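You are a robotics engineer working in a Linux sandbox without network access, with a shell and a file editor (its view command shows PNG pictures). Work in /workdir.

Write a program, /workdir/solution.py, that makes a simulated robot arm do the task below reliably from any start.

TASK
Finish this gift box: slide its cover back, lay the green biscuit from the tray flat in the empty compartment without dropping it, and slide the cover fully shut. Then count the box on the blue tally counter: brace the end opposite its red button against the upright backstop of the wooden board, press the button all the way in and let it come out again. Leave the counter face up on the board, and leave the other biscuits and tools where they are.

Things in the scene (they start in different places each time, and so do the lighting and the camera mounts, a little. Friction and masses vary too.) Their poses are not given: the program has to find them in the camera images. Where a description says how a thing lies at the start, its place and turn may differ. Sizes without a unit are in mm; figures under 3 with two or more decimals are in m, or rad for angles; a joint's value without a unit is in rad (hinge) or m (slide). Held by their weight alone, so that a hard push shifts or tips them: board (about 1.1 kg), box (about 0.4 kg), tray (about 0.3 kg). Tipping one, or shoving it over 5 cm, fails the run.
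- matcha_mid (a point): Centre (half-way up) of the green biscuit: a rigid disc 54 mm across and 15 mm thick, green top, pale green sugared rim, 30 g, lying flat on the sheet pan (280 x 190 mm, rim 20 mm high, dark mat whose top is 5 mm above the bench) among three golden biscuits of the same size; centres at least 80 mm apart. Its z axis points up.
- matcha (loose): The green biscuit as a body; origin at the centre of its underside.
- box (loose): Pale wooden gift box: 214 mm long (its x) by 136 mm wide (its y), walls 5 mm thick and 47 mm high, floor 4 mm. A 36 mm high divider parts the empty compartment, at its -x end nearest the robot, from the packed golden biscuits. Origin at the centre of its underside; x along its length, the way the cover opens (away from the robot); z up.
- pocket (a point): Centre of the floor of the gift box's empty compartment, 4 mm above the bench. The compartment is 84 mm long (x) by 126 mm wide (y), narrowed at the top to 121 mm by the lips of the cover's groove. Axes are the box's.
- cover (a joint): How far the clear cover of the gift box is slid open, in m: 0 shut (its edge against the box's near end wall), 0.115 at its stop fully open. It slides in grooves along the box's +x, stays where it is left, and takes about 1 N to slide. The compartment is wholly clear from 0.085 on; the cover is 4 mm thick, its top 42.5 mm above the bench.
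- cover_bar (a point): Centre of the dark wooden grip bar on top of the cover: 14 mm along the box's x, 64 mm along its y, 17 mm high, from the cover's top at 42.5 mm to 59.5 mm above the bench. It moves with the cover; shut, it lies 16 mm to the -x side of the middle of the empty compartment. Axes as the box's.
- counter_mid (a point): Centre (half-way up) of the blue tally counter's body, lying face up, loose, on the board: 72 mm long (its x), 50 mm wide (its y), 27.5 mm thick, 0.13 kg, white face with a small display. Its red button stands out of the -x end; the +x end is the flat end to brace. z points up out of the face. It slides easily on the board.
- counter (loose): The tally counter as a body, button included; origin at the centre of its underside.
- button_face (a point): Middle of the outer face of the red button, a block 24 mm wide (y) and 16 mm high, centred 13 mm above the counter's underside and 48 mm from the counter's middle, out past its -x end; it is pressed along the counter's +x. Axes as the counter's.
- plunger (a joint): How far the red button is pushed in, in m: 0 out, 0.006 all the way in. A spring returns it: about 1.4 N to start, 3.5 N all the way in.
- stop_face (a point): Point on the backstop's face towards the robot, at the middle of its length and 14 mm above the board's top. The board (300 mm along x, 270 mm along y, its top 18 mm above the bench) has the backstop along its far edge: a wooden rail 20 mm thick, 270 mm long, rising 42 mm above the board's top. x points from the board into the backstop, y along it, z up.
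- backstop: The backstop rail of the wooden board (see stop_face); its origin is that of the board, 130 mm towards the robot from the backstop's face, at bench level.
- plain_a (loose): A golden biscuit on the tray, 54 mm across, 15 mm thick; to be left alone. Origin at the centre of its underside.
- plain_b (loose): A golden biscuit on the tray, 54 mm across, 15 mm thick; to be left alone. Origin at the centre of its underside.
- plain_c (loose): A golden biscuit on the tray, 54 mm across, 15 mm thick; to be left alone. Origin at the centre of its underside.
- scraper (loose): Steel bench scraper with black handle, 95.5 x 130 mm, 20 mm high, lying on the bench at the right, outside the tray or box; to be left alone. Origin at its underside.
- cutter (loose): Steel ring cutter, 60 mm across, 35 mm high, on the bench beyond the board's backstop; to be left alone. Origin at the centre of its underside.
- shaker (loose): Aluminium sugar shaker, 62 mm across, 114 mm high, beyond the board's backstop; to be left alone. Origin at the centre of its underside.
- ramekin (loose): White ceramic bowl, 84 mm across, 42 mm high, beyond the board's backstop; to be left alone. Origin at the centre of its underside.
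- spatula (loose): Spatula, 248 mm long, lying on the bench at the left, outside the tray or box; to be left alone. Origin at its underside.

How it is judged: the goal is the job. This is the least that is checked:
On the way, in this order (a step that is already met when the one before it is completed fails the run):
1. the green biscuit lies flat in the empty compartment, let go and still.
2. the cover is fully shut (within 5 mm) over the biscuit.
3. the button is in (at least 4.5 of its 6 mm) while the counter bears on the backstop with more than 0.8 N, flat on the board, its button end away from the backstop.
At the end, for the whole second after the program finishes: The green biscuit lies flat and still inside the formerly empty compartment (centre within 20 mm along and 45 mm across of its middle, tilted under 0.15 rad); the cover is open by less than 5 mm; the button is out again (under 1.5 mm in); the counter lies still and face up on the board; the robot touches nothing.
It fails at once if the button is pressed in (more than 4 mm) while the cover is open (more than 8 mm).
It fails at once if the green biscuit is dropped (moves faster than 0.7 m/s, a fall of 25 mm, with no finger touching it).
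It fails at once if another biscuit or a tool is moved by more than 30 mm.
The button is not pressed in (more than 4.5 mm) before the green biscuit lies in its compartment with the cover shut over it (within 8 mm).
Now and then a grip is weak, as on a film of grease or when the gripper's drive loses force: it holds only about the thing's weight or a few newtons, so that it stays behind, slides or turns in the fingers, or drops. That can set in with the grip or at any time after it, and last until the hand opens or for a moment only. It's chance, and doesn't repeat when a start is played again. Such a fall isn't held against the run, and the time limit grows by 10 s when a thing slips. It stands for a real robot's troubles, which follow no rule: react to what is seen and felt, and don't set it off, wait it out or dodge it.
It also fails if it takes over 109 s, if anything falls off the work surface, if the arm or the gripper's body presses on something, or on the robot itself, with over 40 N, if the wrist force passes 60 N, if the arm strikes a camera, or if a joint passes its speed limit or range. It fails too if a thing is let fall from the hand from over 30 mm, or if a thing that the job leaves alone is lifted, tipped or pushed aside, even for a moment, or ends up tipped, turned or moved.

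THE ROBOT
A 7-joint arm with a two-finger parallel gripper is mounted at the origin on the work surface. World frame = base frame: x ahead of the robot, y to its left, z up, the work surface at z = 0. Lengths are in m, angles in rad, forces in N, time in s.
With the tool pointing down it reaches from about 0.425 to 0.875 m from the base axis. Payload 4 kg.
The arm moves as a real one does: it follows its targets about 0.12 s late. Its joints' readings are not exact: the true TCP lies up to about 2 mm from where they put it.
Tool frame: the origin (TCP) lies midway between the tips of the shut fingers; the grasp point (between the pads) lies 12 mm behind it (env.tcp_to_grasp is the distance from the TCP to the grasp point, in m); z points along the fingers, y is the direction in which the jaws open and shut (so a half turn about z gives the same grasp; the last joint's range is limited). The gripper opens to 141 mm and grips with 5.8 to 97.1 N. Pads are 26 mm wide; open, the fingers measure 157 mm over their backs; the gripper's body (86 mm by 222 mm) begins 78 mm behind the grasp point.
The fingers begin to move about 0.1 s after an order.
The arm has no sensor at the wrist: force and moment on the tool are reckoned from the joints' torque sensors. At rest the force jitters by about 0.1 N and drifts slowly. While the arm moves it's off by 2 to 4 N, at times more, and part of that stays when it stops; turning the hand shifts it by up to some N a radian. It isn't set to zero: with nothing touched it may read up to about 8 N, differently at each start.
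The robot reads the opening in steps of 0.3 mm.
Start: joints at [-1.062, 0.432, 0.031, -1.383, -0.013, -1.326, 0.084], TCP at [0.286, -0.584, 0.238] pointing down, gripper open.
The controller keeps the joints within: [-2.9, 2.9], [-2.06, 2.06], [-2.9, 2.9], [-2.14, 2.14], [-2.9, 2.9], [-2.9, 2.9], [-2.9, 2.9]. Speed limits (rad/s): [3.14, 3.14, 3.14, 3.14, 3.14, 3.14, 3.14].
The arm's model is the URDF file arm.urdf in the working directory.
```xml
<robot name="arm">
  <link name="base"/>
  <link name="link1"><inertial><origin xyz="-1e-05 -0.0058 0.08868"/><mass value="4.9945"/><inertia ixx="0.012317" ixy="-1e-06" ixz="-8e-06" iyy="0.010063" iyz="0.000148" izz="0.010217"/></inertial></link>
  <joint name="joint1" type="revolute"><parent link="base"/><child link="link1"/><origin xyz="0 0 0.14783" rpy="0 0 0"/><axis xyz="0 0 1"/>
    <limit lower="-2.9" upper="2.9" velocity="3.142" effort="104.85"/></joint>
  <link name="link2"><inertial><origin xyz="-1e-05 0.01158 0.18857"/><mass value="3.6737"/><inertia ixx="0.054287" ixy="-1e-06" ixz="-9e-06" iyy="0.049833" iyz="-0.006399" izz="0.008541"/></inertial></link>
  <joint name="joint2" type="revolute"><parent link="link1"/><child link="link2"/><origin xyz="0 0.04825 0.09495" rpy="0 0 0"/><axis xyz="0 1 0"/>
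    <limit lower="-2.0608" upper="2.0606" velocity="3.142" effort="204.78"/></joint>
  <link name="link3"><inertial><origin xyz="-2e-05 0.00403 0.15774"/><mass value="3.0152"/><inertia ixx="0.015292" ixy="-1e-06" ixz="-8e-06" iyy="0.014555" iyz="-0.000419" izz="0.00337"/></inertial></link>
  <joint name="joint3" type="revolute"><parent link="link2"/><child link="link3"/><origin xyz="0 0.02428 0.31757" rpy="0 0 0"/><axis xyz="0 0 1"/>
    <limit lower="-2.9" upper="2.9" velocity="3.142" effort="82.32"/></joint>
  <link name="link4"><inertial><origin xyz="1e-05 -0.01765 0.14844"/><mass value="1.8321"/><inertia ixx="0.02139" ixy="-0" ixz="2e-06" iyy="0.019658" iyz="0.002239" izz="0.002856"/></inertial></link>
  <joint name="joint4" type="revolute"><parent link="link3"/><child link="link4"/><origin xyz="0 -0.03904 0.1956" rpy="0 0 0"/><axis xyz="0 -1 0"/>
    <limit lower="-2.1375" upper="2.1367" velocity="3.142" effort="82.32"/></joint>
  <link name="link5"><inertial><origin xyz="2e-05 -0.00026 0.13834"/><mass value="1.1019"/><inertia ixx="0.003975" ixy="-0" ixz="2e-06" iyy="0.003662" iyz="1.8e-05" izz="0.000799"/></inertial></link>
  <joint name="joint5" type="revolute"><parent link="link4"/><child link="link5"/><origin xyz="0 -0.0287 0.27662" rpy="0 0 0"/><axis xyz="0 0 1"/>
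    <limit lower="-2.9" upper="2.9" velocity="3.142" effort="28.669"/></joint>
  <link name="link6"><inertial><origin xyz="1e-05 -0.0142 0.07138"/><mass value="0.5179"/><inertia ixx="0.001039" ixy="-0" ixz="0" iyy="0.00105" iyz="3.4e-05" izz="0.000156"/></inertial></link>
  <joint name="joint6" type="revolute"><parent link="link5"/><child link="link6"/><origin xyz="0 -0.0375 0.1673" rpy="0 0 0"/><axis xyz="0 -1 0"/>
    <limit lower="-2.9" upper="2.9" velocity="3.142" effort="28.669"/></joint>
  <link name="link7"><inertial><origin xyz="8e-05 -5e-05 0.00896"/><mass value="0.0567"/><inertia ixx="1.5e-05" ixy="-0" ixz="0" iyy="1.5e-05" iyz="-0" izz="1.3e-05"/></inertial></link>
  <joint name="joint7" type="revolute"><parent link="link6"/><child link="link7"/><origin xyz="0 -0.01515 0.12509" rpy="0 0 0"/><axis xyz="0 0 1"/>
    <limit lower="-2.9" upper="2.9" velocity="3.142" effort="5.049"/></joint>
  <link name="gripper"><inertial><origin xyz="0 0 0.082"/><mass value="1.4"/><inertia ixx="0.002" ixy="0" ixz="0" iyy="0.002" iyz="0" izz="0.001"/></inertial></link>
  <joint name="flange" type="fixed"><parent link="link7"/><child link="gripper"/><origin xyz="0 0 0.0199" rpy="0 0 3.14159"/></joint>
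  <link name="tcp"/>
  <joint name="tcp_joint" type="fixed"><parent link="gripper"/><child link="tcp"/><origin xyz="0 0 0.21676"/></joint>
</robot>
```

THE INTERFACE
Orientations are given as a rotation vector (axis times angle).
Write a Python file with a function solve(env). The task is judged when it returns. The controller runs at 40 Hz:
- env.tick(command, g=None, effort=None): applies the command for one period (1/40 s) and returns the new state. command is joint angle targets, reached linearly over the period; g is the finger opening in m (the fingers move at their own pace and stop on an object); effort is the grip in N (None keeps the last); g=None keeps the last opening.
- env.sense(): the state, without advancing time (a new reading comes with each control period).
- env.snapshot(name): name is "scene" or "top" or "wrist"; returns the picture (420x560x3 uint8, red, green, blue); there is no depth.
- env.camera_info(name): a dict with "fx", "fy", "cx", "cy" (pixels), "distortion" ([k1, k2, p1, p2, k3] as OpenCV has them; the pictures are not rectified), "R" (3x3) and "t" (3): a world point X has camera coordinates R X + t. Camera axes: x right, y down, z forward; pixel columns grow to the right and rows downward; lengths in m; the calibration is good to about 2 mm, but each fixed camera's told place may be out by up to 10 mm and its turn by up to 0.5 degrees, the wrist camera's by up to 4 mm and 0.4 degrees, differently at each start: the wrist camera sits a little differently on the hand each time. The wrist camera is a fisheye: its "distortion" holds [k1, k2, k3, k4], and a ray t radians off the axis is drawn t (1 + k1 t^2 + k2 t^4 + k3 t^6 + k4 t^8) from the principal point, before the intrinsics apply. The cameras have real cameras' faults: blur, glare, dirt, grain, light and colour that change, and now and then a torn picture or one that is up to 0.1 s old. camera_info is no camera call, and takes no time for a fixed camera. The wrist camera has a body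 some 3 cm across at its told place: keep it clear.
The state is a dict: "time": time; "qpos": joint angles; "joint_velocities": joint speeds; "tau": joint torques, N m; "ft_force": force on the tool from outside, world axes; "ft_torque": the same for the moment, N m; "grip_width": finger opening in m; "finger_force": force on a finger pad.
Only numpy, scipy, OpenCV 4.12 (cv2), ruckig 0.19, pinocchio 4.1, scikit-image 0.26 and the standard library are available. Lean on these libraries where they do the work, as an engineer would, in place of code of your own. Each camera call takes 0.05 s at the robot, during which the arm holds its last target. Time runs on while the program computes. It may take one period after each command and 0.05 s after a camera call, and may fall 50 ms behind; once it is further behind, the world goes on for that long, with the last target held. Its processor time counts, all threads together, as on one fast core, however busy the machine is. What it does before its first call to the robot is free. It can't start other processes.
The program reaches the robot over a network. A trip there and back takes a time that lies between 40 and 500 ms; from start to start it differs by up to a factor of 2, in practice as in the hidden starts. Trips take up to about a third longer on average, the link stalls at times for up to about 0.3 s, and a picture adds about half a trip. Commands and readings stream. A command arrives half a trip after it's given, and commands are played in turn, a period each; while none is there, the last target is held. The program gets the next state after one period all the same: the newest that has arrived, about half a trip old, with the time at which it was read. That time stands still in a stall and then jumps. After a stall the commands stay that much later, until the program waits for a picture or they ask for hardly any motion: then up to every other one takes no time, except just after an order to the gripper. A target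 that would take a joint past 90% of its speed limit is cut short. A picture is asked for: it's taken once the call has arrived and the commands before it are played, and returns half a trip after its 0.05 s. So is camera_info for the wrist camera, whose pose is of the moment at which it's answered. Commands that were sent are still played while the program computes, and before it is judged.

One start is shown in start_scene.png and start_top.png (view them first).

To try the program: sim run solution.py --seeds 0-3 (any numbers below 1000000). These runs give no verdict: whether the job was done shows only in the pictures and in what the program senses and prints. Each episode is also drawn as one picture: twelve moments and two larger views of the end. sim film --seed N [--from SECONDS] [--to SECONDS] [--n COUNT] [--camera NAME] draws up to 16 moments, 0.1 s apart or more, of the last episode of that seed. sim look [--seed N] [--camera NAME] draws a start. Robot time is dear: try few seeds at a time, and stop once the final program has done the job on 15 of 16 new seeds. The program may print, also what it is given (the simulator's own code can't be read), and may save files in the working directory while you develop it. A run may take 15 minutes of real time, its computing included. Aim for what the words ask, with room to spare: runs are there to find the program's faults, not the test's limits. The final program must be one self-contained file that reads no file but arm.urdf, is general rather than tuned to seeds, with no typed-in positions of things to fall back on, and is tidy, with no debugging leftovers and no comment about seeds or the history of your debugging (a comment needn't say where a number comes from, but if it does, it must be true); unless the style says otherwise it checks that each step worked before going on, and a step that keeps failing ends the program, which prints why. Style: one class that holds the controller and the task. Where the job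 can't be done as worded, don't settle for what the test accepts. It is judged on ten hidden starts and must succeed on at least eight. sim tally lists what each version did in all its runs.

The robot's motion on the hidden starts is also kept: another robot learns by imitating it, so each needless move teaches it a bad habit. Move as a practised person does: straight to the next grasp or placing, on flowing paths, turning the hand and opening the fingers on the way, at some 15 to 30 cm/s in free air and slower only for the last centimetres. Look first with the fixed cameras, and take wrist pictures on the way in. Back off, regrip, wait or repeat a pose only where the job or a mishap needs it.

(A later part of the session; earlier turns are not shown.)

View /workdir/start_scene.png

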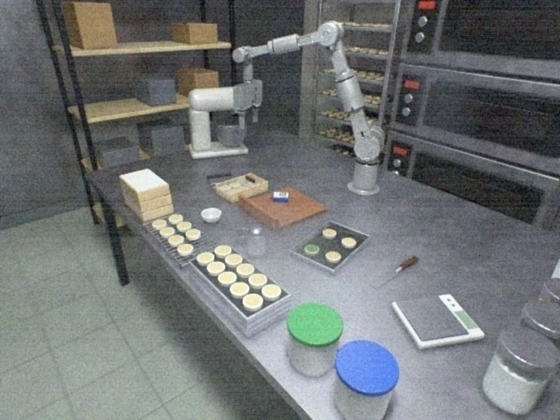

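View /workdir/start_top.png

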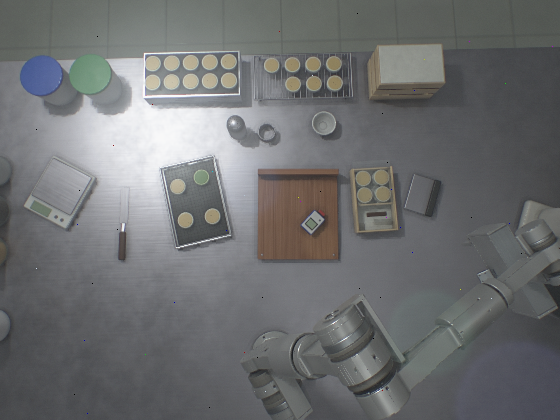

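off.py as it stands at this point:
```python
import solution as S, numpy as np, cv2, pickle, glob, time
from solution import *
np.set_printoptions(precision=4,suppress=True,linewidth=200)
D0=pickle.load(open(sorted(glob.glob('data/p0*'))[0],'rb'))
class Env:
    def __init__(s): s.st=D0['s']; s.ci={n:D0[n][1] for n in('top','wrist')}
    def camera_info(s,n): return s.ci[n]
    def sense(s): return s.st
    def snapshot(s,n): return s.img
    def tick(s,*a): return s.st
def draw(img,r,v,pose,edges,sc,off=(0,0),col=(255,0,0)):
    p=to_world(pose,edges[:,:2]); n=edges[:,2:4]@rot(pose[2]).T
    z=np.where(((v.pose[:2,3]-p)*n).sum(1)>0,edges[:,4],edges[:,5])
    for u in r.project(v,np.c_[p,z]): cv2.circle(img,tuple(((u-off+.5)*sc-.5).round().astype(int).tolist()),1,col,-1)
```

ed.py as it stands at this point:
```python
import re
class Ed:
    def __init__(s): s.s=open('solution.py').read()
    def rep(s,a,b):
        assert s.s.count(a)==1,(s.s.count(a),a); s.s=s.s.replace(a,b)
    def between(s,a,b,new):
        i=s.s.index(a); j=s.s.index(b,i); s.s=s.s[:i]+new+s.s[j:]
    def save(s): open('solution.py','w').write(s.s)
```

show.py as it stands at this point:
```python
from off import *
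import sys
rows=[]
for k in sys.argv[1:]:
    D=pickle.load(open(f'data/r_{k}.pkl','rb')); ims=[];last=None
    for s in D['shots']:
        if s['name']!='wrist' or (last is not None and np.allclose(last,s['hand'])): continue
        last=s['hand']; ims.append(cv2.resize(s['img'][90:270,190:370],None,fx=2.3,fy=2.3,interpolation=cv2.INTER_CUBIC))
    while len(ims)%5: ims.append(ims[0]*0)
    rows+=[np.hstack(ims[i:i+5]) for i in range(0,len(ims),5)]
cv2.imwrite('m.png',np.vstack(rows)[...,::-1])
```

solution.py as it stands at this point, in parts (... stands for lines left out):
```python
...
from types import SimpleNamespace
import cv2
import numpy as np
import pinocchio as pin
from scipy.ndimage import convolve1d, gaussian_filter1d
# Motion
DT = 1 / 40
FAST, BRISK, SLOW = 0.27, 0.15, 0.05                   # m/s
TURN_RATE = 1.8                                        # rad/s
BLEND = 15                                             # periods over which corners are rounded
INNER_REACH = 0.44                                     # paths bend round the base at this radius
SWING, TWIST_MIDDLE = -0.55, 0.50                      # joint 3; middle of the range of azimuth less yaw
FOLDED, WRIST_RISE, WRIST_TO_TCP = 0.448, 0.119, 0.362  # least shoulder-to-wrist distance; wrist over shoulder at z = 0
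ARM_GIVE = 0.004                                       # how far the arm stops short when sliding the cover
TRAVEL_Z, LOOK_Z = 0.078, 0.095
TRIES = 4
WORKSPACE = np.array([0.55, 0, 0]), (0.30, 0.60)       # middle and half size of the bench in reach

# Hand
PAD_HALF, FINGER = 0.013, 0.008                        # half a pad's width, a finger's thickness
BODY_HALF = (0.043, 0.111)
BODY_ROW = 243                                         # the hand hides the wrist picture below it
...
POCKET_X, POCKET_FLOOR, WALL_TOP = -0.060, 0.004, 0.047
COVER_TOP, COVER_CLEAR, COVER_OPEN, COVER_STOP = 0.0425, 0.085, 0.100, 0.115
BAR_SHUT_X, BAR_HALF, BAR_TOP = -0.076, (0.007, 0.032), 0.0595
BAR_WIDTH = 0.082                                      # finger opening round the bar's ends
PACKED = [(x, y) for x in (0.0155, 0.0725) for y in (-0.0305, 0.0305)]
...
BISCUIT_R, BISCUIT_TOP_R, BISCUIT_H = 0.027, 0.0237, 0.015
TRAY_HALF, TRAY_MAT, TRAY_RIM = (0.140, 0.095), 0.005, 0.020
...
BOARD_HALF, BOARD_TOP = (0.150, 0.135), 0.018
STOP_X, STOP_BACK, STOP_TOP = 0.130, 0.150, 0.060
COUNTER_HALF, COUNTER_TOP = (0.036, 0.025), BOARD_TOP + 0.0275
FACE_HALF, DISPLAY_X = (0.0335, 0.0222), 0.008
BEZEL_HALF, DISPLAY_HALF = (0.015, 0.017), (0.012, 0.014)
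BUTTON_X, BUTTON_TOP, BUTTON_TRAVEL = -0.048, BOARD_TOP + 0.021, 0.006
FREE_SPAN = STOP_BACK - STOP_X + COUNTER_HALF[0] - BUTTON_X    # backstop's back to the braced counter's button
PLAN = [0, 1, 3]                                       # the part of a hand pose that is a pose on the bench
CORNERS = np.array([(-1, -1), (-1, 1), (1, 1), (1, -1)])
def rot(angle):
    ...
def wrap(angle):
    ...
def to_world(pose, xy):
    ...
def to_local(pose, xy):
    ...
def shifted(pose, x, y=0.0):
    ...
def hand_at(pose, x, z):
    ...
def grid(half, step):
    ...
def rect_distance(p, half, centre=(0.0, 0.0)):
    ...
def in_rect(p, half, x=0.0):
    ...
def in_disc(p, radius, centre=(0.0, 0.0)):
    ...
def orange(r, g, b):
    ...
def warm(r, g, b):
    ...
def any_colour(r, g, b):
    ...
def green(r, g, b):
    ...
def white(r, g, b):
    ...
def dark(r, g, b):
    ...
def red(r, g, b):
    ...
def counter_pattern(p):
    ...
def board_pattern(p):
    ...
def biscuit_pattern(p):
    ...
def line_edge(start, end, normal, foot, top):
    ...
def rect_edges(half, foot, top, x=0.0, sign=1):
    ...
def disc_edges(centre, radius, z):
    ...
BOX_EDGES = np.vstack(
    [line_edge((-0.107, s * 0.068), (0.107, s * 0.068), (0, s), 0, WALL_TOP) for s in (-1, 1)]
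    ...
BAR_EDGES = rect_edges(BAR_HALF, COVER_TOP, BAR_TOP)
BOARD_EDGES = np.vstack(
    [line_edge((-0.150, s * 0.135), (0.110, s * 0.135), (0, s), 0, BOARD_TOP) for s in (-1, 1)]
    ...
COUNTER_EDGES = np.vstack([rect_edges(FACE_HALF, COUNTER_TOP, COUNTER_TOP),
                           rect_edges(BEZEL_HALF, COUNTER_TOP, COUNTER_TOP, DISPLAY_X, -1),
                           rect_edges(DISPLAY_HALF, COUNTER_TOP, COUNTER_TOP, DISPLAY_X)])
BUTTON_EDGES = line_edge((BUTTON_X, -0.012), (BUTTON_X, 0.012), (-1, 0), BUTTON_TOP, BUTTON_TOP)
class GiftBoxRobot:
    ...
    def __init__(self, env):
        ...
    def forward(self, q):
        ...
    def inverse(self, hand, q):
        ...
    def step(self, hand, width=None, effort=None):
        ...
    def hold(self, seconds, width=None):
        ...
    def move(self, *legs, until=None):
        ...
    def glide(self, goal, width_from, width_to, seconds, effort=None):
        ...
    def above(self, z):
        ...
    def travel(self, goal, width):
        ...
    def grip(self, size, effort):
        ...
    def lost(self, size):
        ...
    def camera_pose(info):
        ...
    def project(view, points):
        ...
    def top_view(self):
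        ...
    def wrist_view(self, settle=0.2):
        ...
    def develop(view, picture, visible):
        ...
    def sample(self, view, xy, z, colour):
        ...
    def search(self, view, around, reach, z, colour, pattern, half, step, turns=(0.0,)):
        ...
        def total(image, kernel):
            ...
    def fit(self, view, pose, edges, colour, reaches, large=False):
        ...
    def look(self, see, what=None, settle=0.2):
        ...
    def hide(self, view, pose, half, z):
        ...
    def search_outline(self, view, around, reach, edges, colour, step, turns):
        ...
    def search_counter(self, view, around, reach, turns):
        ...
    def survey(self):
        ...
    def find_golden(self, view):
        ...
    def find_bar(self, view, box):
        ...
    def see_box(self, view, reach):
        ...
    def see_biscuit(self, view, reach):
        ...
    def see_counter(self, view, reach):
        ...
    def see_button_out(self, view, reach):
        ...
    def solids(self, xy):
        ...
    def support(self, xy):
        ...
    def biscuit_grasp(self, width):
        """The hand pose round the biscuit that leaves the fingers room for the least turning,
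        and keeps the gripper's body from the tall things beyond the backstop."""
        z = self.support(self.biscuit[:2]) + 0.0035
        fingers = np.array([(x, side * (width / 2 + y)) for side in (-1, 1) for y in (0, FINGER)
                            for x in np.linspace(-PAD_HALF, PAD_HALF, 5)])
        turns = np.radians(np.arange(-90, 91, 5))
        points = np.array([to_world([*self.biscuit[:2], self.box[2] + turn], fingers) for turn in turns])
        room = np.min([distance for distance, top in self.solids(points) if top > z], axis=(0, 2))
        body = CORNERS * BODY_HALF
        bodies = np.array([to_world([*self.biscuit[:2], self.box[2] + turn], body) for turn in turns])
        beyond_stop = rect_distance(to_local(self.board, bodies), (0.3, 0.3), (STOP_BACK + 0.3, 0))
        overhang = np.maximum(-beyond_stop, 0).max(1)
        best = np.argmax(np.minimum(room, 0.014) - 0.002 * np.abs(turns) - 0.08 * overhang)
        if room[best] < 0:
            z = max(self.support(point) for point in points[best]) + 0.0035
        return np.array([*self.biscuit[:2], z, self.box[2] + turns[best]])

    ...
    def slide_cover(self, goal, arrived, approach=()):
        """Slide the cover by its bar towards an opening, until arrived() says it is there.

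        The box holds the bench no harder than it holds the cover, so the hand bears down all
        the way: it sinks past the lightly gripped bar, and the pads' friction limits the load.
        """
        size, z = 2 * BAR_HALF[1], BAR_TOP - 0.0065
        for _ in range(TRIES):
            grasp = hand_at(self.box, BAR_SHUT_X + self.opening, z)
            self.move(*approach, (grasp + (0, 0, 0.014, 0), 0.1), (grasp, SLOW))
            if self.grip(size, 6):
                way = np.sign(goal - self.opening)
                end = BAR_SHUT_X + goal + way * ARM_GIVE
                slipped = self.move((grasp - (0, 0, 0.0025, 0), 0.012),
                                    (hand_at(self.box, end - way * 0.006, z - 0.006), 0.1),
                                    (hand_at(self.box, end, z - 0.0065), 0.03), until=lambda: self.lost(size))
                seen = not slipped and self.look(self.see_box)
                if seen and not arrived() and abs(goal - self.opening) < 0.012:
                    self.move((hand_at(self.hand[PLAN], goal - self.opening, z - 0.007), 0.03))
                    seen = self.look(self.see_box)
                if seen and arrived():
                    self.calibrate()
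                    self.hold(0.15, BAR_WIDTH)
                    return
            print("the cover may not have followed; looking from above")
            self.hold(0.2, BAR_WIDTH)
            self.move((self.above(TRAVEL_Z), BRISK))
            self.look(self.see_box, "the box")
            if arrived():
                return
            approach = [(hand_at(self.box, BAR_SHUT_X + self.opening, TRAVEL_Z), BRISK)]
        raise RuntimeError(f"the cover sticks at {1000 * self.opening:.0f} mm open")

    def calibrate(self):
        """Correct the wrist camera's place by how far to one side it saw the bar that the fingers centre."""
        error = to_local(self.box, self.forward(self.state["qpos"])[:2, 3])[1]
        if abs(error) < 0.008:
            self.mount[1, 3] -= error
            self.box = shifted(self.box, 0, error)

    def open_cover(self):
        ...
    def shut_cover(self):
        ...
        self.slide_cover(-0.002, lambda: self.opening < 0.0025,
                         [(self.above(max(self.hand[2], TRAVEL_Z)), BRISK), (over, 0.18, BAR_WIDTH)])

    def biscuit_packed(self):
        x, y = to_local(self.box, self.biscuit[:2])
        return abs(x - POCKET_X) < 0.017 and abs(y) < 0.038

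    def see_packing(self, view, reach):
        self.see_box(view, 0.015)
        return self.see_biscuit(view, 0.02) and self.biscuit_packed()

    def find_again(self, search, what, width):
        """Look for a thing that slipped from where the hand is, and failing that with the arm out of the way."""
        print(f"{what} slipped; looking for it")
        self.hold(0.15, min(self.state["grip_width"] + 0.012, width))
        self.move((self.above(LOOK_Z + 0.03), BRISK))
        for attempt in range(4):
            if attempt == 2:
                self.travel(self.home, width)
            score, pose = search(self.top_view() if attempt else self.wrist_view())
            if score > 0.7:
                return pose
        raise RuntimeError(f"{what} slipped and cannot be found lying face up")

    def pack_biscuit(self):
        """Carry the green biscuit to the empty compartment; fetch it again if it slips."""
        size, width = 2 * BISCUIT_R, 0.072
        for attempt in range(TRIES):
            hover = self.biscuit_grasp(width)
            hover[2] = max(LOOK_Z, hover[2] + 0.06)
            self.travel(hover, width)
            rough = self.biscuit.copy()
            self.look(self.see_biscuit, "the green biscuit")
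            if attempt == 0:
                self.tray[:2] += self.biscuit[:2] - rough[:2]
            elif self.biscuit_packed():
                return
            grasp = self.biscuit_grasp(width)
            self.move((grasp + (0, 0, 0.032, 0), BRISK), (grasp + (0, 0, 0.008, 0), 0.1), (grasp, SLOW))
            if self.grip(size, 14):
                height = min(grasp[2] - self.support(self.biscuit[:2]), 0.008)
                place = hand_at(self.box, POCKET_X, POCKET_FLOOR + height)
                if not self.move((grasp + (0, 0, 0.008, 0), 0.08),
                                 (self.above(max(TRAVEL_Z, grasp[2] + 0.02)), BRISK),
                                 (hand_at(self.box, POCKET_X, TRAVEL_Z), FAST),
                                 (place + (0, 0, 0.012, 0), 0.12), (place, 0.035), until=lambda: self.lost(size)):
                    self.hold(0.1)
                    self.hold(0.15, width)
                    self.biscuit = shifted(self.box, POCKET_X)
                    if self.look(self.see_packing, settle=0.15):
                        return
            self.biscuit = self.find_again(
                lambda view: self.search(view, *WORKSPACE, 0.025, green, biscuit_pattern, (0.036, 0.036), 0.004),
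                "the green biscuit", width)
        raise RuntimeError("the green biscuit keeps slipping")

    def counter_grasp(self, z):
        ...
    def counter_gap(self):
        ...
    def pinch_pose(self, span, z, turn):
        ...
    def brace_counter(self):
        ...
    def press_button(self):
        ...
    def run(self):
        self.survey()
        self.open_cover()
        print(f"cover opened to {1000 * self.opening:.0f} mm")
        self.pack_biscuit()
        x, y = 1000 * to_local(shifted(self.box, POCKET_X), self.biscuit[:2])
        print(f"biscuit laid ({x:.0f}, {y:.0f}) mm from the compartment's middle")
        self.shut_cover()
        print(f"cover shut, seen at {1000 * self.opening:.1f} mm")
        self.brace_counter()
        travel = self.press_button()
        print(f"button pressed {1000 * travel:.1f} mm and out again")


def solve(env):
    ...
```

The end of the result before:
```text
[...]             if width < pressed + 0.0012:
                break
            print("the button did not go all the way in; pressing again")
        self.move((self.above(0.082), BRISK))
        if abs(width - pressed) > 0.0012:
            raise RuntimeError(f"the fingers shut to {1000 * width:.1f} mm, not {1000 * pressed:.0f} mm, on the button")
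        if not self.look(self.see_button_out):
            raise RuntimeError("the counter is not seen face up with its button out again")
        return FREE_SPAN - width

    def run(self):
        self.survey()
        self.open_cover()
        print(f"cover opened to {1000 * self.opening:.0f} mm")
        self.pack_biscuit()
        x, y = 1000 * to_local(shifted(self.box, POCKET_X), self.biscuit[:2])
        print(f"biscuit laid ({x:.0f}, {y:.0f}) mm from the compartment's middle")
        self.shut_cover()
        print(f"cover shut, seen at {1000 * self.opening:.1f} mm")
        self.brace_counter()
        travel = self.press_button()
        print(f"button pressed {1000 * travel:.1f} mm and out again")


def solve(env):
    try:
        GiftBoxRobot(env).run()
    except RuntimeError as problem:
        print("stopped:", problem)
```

```bash
cd /workdir; cat > t5.py <<'E'
from off import *
e=Env(); r=GiftBoxRobot(e)
for p in sorted(glob.glob('data/r_*')):
    L=pickle.load(open(p,'rb'))['L']; out=[]
    for ph in('open_cover','shut_cover'):
        S_=[l[2] for l in L if l[0]==ph and l[2]['finger_force']>3]
        x0=r.forward(S_[0]['qpos'])[:2,3]; F=np.array([s['ft_force'][2]-S_[0]['ft_force'][2] for s in S_ if np.linalg.norm(r.forward(s['qpos'])[:2,3]-x0)>.008])[:-6]
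        out.append((F.min().round(1),F.mean().round(1)))
    print(p,*map(str,np.ravel(out)))
R=[];QM=[];V=[]
for s in range(120):
    e=Env(); r=GiftBoxRobot(e); e.img=cv2.imread(f'tops/{s}.png')[...,::-1].copy(); r.survey()
    g=r.biscuit_grasp(.072); f=np.array([(x,sd*(.036+y)) for sd in(-1,1) for y in(0,.008) for x in np.linspace(-.013,.013,5)])
    R.append(min(d.min() for d,t in r.solids(to_world(g[PLAN],f)) if t>g[2]))
    Q=[]; e.tick=lambda q,*a:(Q.append(q),e.st)[1]
    r.travel(hand_at(r.box,BAR_SHUT_X,.095),0); r.move((r.above(.047),.1),(hand_at(r.box,.03,.047),.1)); r.travel(g+(0,0,.087,0),0); r.move((g,.15))
    r.travel(hand_at(r.box,POCKET_X,.078),0); r.move((r.above(.0075),.12)); r.travel(hand_at(r.box,BAR_SHUT_X-.006,.078),0); r.move((r.above(.047),.1))
    r.travel(r.counter_grasp(.095),0); r.move((r.counter_grasp(.031),.15)); T=r.forward(r.q); ye=abs(wrap(np.arctan2(T[1,0],T[0,0])-r.hand[3]))
    lane=shifted(r.board,.094); r.move((hand_at(lane,-.024,.036),.18)); Q=np.array(Q); QM.append(np.r_[np.abs(Q).max(0),ye]); V.append(np.abs(np.diff(Q,axis=0)).max()*40)
print('room',np.sort(R)[:10],'\nq',np.max(QM,0),'\nv',max(V))
E
python t5.py
```

```text
data/r_0976.pkl 10.1 11.0 6.6 8.5
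data/r_1169.pkl 9.9 11.3 9.7 11.1
data/r_1569.pkl 9.5 10.9 10.7 12.0
data/r_2543.pkl 8.1 9.7 9.4 12.3
data/r_2654.pkl 9.2 11.7 8.8 10.2
data/r_6250.pkl 8.6 10.1 9.8 11.5
data/r_6800.pkl 9.5 10.3 8.4 10.1
data/r_9195.pkl 9.7 11.6 9.2 11.4
data/r_9656.pkl 8.9 10.0 10.0 11.4
room [0.003  0.0051 0.0058 0.0061 0.0073 0.0085 0.0091 0.01   0.01   0.0115] 
q [1.4162 1.094  1.2152 2.0802 1.0739 1.3266 2.88   0.0119] 
v 2.3059365526408104
```

```bash
cd /workdir; python - <<'E'
from ed import Ed
e=Ed()
e.rep("""                end = BAR_SHUT_X + goal + way * ARM_GIVE
""","""                end, rest = BAR_SHUT_X + goal + way * ARM_GIVE, self.state["ft_force"][2]
""")
e.rep("""z - 0.0065), 0.03), until=lambda: self.lost(size))
                seen""","""z - 0.0065), 0.03),
                                    until=lambda: self.lost(size) or self.load_gone(grasp, rest))
                seen""")
e.rep("    def calibrate(self):",'''    def load_gone(self, start, rest):
        """Whether the hand, once under way from start, has stopped bearing down on the box."""
        moved = np.linalg.norm(self.forward(self.state["qpos"])[:2, 3] - start[:2])
        return moved > 0.008 and self.state["ft_force"][2] - rest < 3.0

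    def calibrate(self):''')
e.rep("        best = np.argmax(np.minimum(room, 0.014) - 0.002 * np.abs(turns) - 0.08 * overhang)\n","        comfort = np.minimum(room, 0.014) + 3 * np.minimum(room, 0.009)\n        best = np.argmax(comfort - 0.002 * np.abs(turns) - 0.08 * overhang)\n")
e.rep("""FOLDED, WRIST_RISE, WRIST_TO_TCP = 0.448, 0.119, 0.362  # least shoulder-to-wrist distance; wrist over shoulder at z = 0
""","""FOLDED = 0.448                                         # least distance from the shoulder to the wrist
WRIST_RISE, WRIST_TO_TCP = 0.119, 0.362                # wrist over the shoulder with the TCP on the bench
""")
e.rep("def see_packing(self, view, reach):\n","def see_packing(self, view, _reach):\n        \"\"\"Whether the biscuit is seen lying in the compartment; no wider search can help here.\"\"\"\n")
e.rep("and cannot be found lying face up","and cannot be found lying flat")
e.save()
s=open('t5.py').read(); s=s[:s.index("for p in sorted")]+s[s.index("R=[];"):]; s=s.replace("print('room',","print(np.argsort(R)[:10],'room',"); open('t5.py','w').write(s)
E
python t5.py
```

```text
[ 56  95  15   1 109  86  65 105  48   7] room [0.0037 0.0051 0.0058 0.0061 0.0073 0.0085 0.0091 0.01   0.01   0.0115] 
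q [1.4162 1.094  1.2152 2.0802 1.0739 1.3266 2.88   0.0119] 
v 2.3059365526408104
```

```bash
cd /workdir; sed -i 's/size, width = 2 \* BISCUIT_R, 0.072/size, width = 2 * BISCUIT_R, 0.069/' solution.py; cat solution.py wrap.py > dev.py; sim run dev.py --seeds 56,95 | cut -c1-170 | tee o.txt| grep -v -e calib -e glide; python show.py $(grep key o.txt | awk '{print $2}'); sim tally | tail -2
python - <<'E'
import pickle,numpy as np
for k in [l.split()[1] for l in open('o.txt') if 'key' in l]:
    L=[l for l in pickle.load(open(f'data/r_{k}.pkl','rb'))['L'] if l[0]=='pack_biscuit' and l[2]['grip_width']>.066]
    print(k,'max finger force while open',max(l[2]['finger_force'] for l in L))
E
```

View /workdir/m.png

```text
seed 56: ran (38.98 s, 0.79 s of it while the program computed)
  peaks (forces smoothed over 0.04 s; joint_speed as a share of its limit): {'wrist_N': 12.44, 'joint_speed': 0.58}
  printed:
    0.1 survey
    0.3 open_cover
      5.3 see_box True [0.87, 0.83, 0.81, 0.67, 0.97] (array([0.4267, 0.3591, 0.117 ]), 0.0012)
      grip True 0.063984 6.122596263885498
      9.1 see_box True [0.62, 0.76, 0.62, 0.52] (array([0.4265, 0.3598, 0.1261]), 0.1005)
    cover opened to 100 mm
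    9.3 pack_biscuit
      12.9 see_biscuit True [0.96, 0.96, 0.92] (array([ 0.623 , -0.2548,  0.    ]), array([ 0.1177, -0.6357]))
      grip True 0.053663999999999996 7.76391863822937
      19.3 see_box True [0.74, 0.83, 0.91, 1.0] (array([0.426 , 0.3594, 0.1271]), 0.1006)
      19.3 see_biscuit True [0.91, 0.91, 1.0] (array([0.3661, 0.3522, 0.1261]), array([-0.0603,  0.0005]))
    biscuit laid (-0, 0) mm from the compartment's middle
    19.3 shut_cover
      grip True 0.063984 5.995503142476082
      23.7 see_box True [0.79, 0.74, 0.64, 0.52] (array([0.4284, 0.3587, 0.1269]), -0.003)
    cover shut, seen at -3.0 mm
    23.9 brace_counter
      27.1 see_counter True [0.9, 1.0, 0.87, 1.0] (array([0.5673, 0.0724, 2.7734]), array([0.5787, 0.0663, 0.0268]), 0.1052, array([ 0.009, -0.008]))
      grip True 0.049794 19.987740218639374
      34.0 see_counter True [0.88, 0.99, 0.85, 1.0] (array([0.6654, 0.0713, 0.0229]), array([0.58  , 0.0627, 0.0212]), 0.0085, array([ 0.0037, -0.0112]))
    34.0 press_button
      37.5 see_counter True [0.89, 0.98, 0.86, 1.0] (array([0.6738, 0.0723, 0.0291]), array([0.5799, 0.0635, 0.0216]), -0.0001, array([-0.0009,  0.0002]))
    button pressed 6.2 mm and out again
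    DONE
    key 4036
seed 95: ran (37.31 s, 0.82 s of it while the program computed)
  peaks (forces smoothed over 0.04 s; joint_speed as a share of its limit): {'wrist_N': 17.0, 'joint_speed': 0.58}
  printed:
    0.1 survey
    0.3 open_cover
      5.4 see_box True [0.92, 0.84, 0.9, 0.73, 0.59] (array([0.5755, 0.4129, 0.071 ]), 0.0101)
      grip True 0.06372599999999999 6.178257912397385
      9.0 see_box True [0.66, 0.77, 0.64, 0.52] (array([0.5747, 0.416 , 0.062 ]), 0.1012)
    cover opened to 101 mm
    9.2 pack_biscuit
      13.2 see_biscuit True [0.96, 0.96, 0.83] (array([ 0.472 , -0.3112,  0.    ]), array([-0.1475, -0.7159]))
      grip True 0.053663999999999996 14.018569439649582
      19.8 see_box True [0.78, 0.84, 0.86, 1.0] (array([0.5751, 0.4104, 0.0634]), 0.1026)
      19.8 see_biscuit True [0.9, 0.9, 1.0] (array([0.5144, 0.408 , 0.062 ]), array([-0.0607,  0.0015]))
    biscuit laid (-1, 2) mm from the compartment's middle
    19.8 shut_cover
      grip True 0.064242 0.7149785757064819
      24.3 see_box True [0.86, 0.83, 0.69, 0.55] (array([0.5755, 0.4094, 0.0567]), -0.0013)
    cover shut, seen at -1.3 mm
    24.5 brace_counter
      26.7 see_counter True [0.95, 0.97, 0.86, 1.0] (array([ 0.4741,  0.1548, -0.0983]), array([ 0.5569,  0.073 , -0.0497]), 0.1807, array([0.0033, 0.0154]))
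      grip True 0.049794 12.524857968091965
      32.4 see_counter True [0.94, 0.81, 0.87, 1.0] (array([ 0.6521,  0.1407, -0.0466]), array([ 0.5573,  0.0767, -0.0492]), 0.0025, array([-0.0024, -0.0062]))
    32.4 press_button
      35.9 see_counter True [0.94, 0.85, 0.88, 1.0] (array([ 0.6566,  0.1392, -0.0476]), array([ 0.5592,  0.0771, -0.061 ]), 0.0005, array([ 0.0012, -0.0007]))
    button pressed 6.2 mm and out again
    DONE
    key 8374
seed 56 drawn, picture: /workdir/pics/film_25_56.png
seed 95 drawn, picture: /workdir/pics/film_25_95.png
2 run
version 8, dev.py: 2 runs, on seeds 56,95; peak wrist force 17 N, highest fall 0 mm, largest shift of a thing to be left alone 0 mm
The program as it stands hasn't run.
4036 max finger force while open 0.0
8374 max finger force while open 0.0
```

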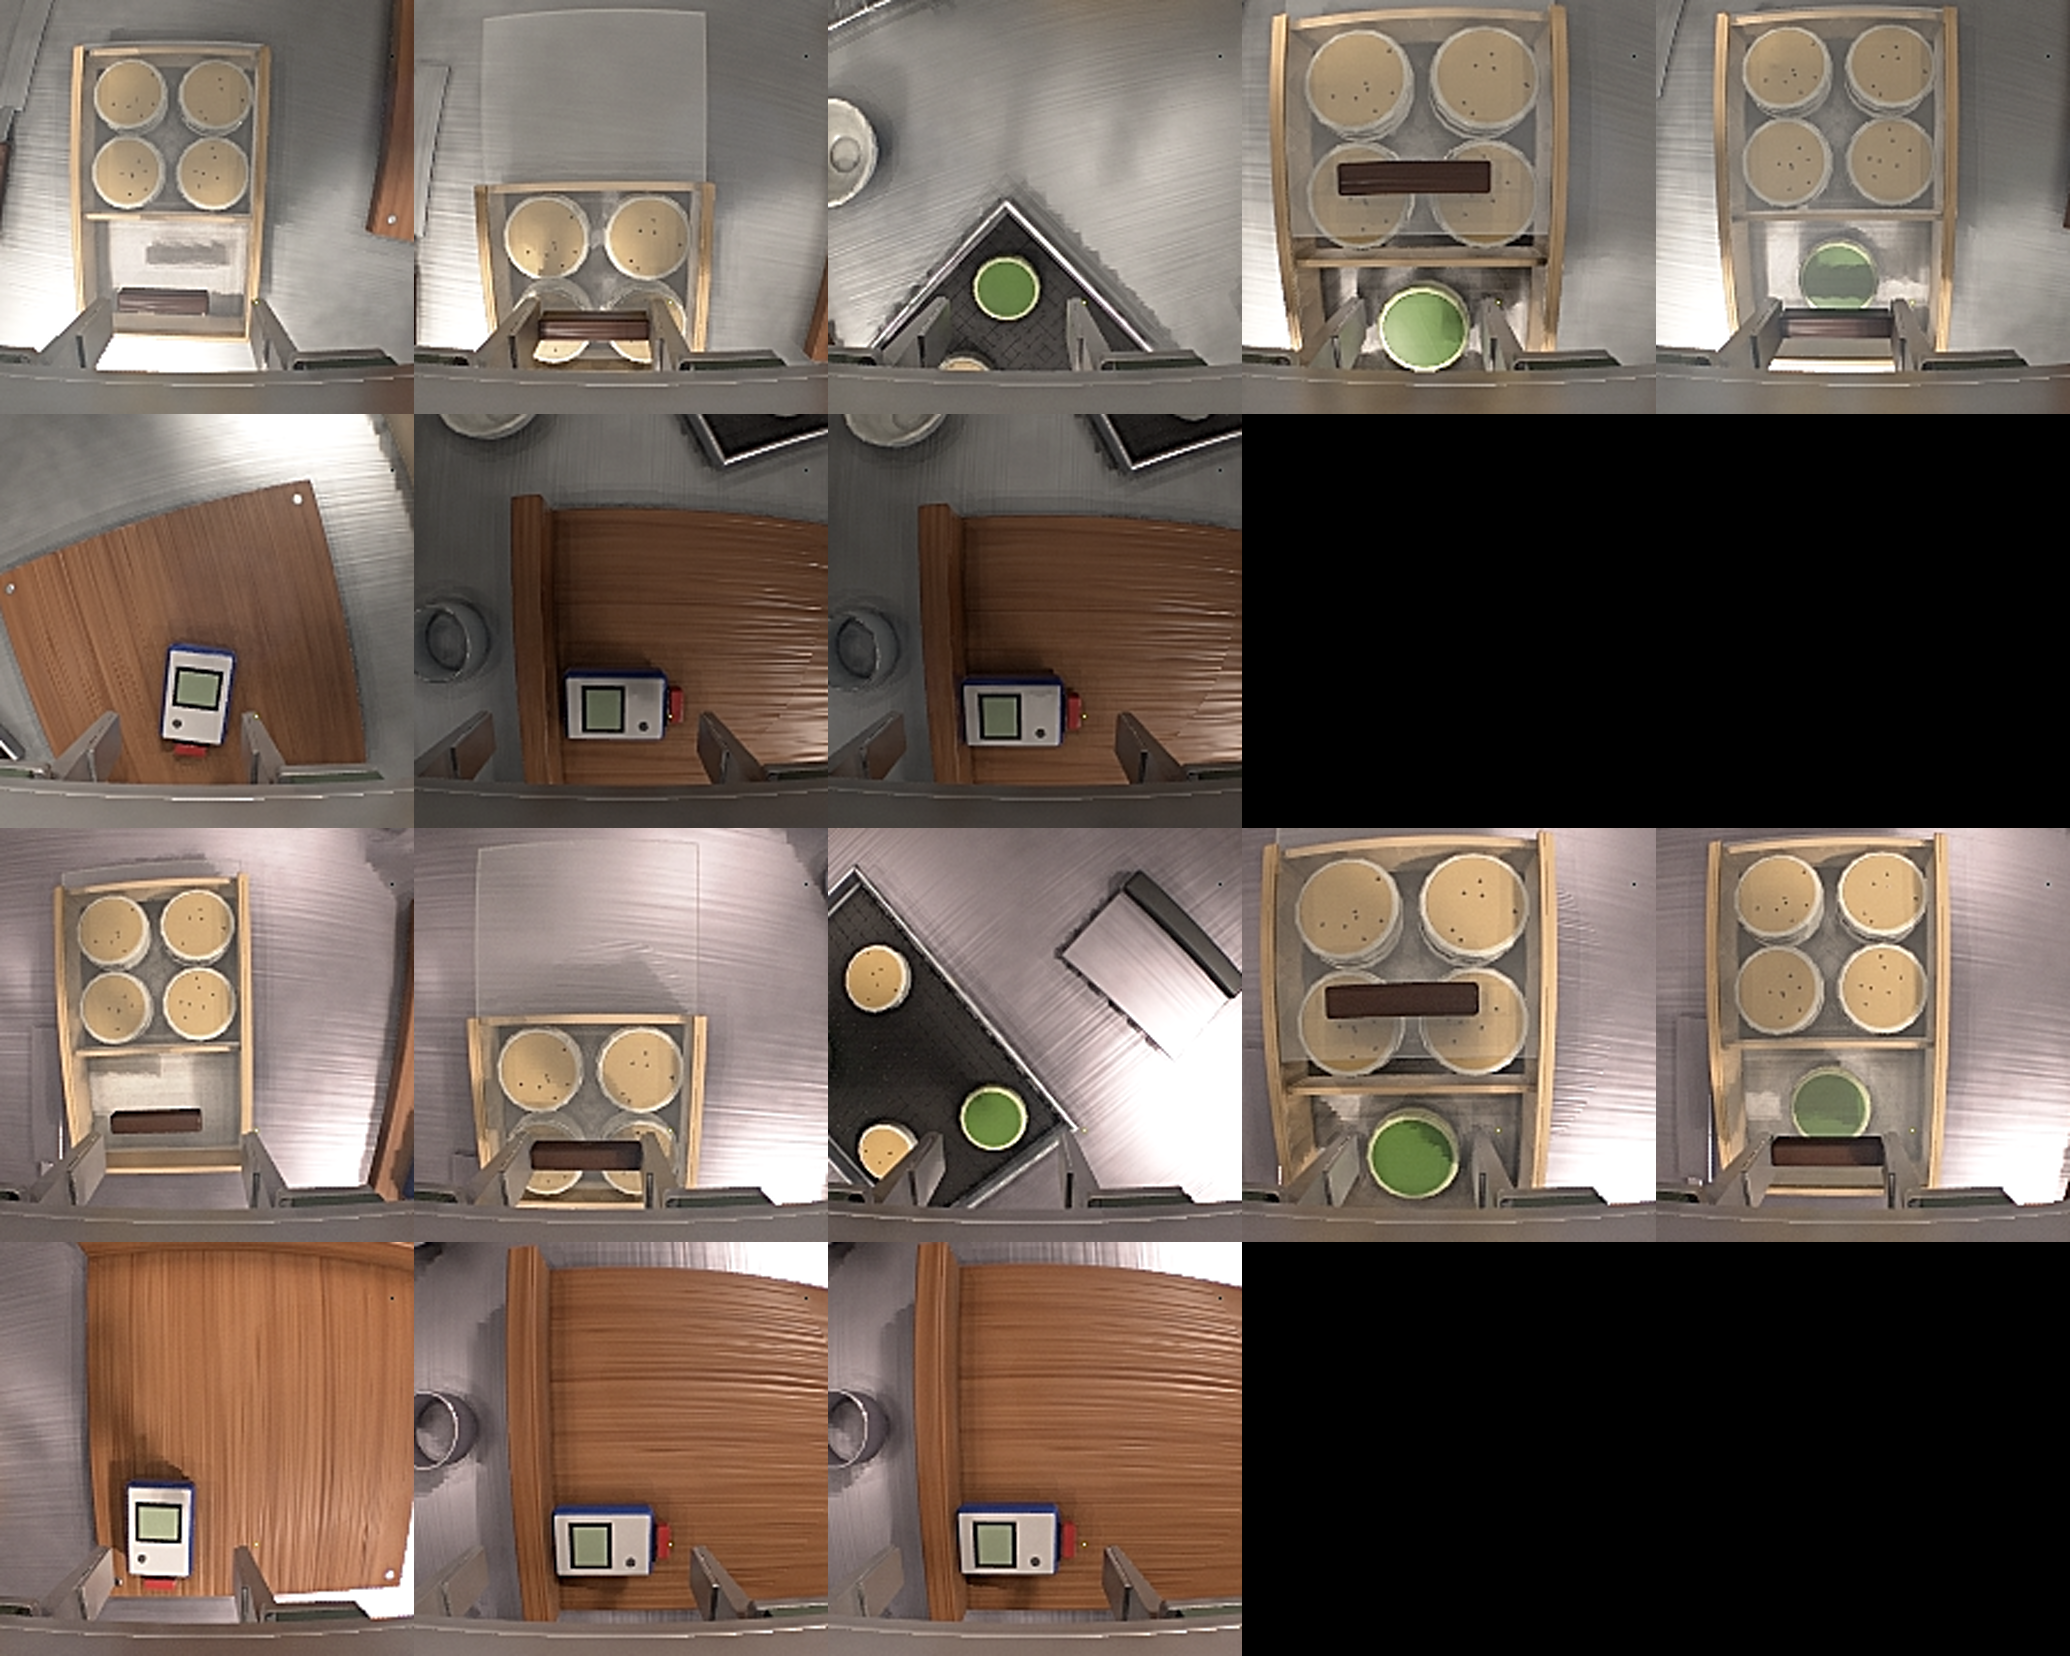

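```bash
cd /workdir; python - <<'E'
import pickle,numpy as np,glob
for p in ['data/r_8374.pkl','data/r_4036.pkl','data/r_2654.pkl']:
    L=pickle.load(open(p,'rb'))['L']; f0=L[0][2]['ft_force']
    for ph in ('open_cover','pack_biscuit','shut_cover','brace_counter','press_button'):
        l=max((l for l in L if l[0]==ph),key=lambda l:np.linalg.norm(l[2]['ft_force']-f0)); print(p,ph,l[1].round(3),(l[2]['ft_force']-f0).round(1),round(l[2]['grip_width'],3))
E
sim run solution.py --seeds 5001-5008
```

```text
data/r_8374.pkl open_cover [0.595 0.414 0.047 0.071] [-3.4 -2.2 11.4] 0.064
data/r_8374.pkl pack_biscuit [0.515 0.409 0.008 0.062] [-3.  -1.7 17.8] 0.053
data/r_8374.pkl shut_cover [0.585 0.411 0.05  0.063] [-3.1  3.2 13.2] 0.064
data/r_8374.pkl brace_counter [0.493 0.405 0.047 0.063] [-0.1  1.7 11. ] 0.064
data/r_8374.pkl press_button [ 0.657  0.14   0.033 -1.62 ] [ 1.  -1.9 -4.2] 0.098
data/r_4036.pkl open_cover [0.431 0.36  0.048 0.117] [-3.4 -0.2 12.9] 0.064
data/r_4036.pkl pack_biscuit [0.454 0.362 0.047 0.117] [-0.4  2.  12.9] 0.064
data/r_4036.pkl shut_cover [0.345 0.349 0.047 0.127] [ 2.2  3.3 13. ] 0.064
data/r_4036.pkl brace_counter [0.345 0.349 0.047 0.127] [3.2 5.  9.3] 0.064
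data/r_4036.pkl press_button [ 0.681  0.072  0.032 -1.55 ] [ 2.1 -0.4 -4.1] 0.098
data/r_2654.pkl open_cover [ 0.617 -0.382  0.046 -0.048] [ 0.1  1.6 12.7] 0.064
data/r_2654.pkl pack_biscuit [ 0.617 -0.382  0.048 -0.048] [ 0.  2. 12.] 0.064
data/r_2654.pkl shut_cover [ 0.562 -0.38   0.049 -0.036] [ 3.8  2.  12.9] 0.064
data/r_2654.pkl brace_counter [ 0.507 -0.378  0.047 -0.036] [ 3.4  0.7 12.9] 0.064
data/r_2654.pkl press_button [0.652 0.035 0.032 1.479] [ 3.5  5.3 -4.9] 0.098
seed 5001: ran (37.98 s, 0.7 s of it while the program computed)
  peaks (forces smoothed over 0.04 s; joint_speed as a share of its limit): {'wrist_N': 14.33, 'joint_speed': 0.58}
  printed:
    cover opened to 104 mm
    biscuit laid (-0, 1) mm from the compartment's middle
    cover shut, seen at -0.2 mm
    button pressed 6.2 mm and out again
seed 5002: ran (37.26 s, 0.71 s of it while the program computed)
  peaks (forces smoothed over 0.04 s; joint_speed as a share of its limit): {'wrist_N': 12.51, 'joint_speed': 0.58}
  printed:
    cover opened to 104 mm
    biscuit laid (-2, 0) mm from the compartment's middle
    cover shut, seen at -1.2 mm
    button pressed 6.2 mm and out again
seed 5003: ran (45.13 s, 0.85 s of it while the program computed)
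  peaks (forces smoothed over 0.04 s; joint_speed as a share of its limit): {'wrist_N': 12.54, 'joint_speed': 0.58}
  printed:
    the cover may not have followed; looking from above
    the cover may not have followed; looking from above
    the cover may not have followed; looking from above
    cover opened to 93 mm
    biscuit laid (1, 1) mm from the compartment's middle
    cover shut, seen at -3.6 mm
    button pressed 6.2 mm and out again
seed 5004: ran (38.7 s, 0.72 s of it while the program computed)
  peaks (forces smoothed over 0.04 s; joint_speed as a share of its limit): {'wrist_N': 12.6, 'joint_speed': 0.58}
  printed:
    cover opened to 101 mm
    biscuit laid (2, -0) mm from the compartment's middle
    cover shut, seen at -1.9 mm
    button pressed 6.2 mm and out again
seed 5005: ran (3.94 s, 1.49 s of it while the program computed)
  peaks (forces smoothed over 0.04 s; joint_speed as a share of its limit): {'wrist_N': 0.01, 'joint_speed': 0.0}
  printed:
    stopped: the top camera cannot find the tray
seed 5006: ran (36.68 s, 0.78 s of it while the program computed)
  peaks (forces smoothed over 0.04 s; joint_speed as a share of its limit): {'wrist_N': 12.46, 'joint_speed': 0.59}
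  printed:
    cover opened to 102 mm
    biscuit laid (-1, 1) mm from the compartment's middle
    cover shut, seen at -1.4 mm
    button pressed 6.2 mm and out again
seed 5007: ran (12.5 s, 0.48 s of it while the program computed)
  peaks (forces smoothed over 0.04 s; joint_speed as a share of its limit): {'wrist_N': 12.45, 'joint_speed': 0.25}
  printed:
    cover opened to 101 mm
    stopped: the wrist camera cannot make out the green biscuit
seed 5008: ran (36.01 s, 0.81 s of it while the program computed)
  peaks (forces smoothed over 0.04 s; joint_speed as a share of its limit): {'wrist_N': 12.23, 'joint_speed': 0.6}
  printed:
    cover opened to 93 mm
    biscuit laid (9, 3) mm from the compartment's middle
    cover shut, seen at -0.8 mm
    button pressed 6.2 mm and out again
seed 5001 drawn, picture: /workdir/pics/film_33_5001.png
seed 5002 drawn, picture: /workdir/pics/film_33_5002.png
seed 5003 drawn, picture: /workdir/pics/film_33_5003.png
seed 5004 drawn, picture: /workdir/pics/film_33_5004.png
seed 5006 drawn, picture: /workdir/pics/film_33_5006.png
seed 5007 drawn, picture: /workdir/pics/film_33_5007.png
seed 5008 drawn, picture: /workdir/pics/film_33_5008.png
8 run
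```

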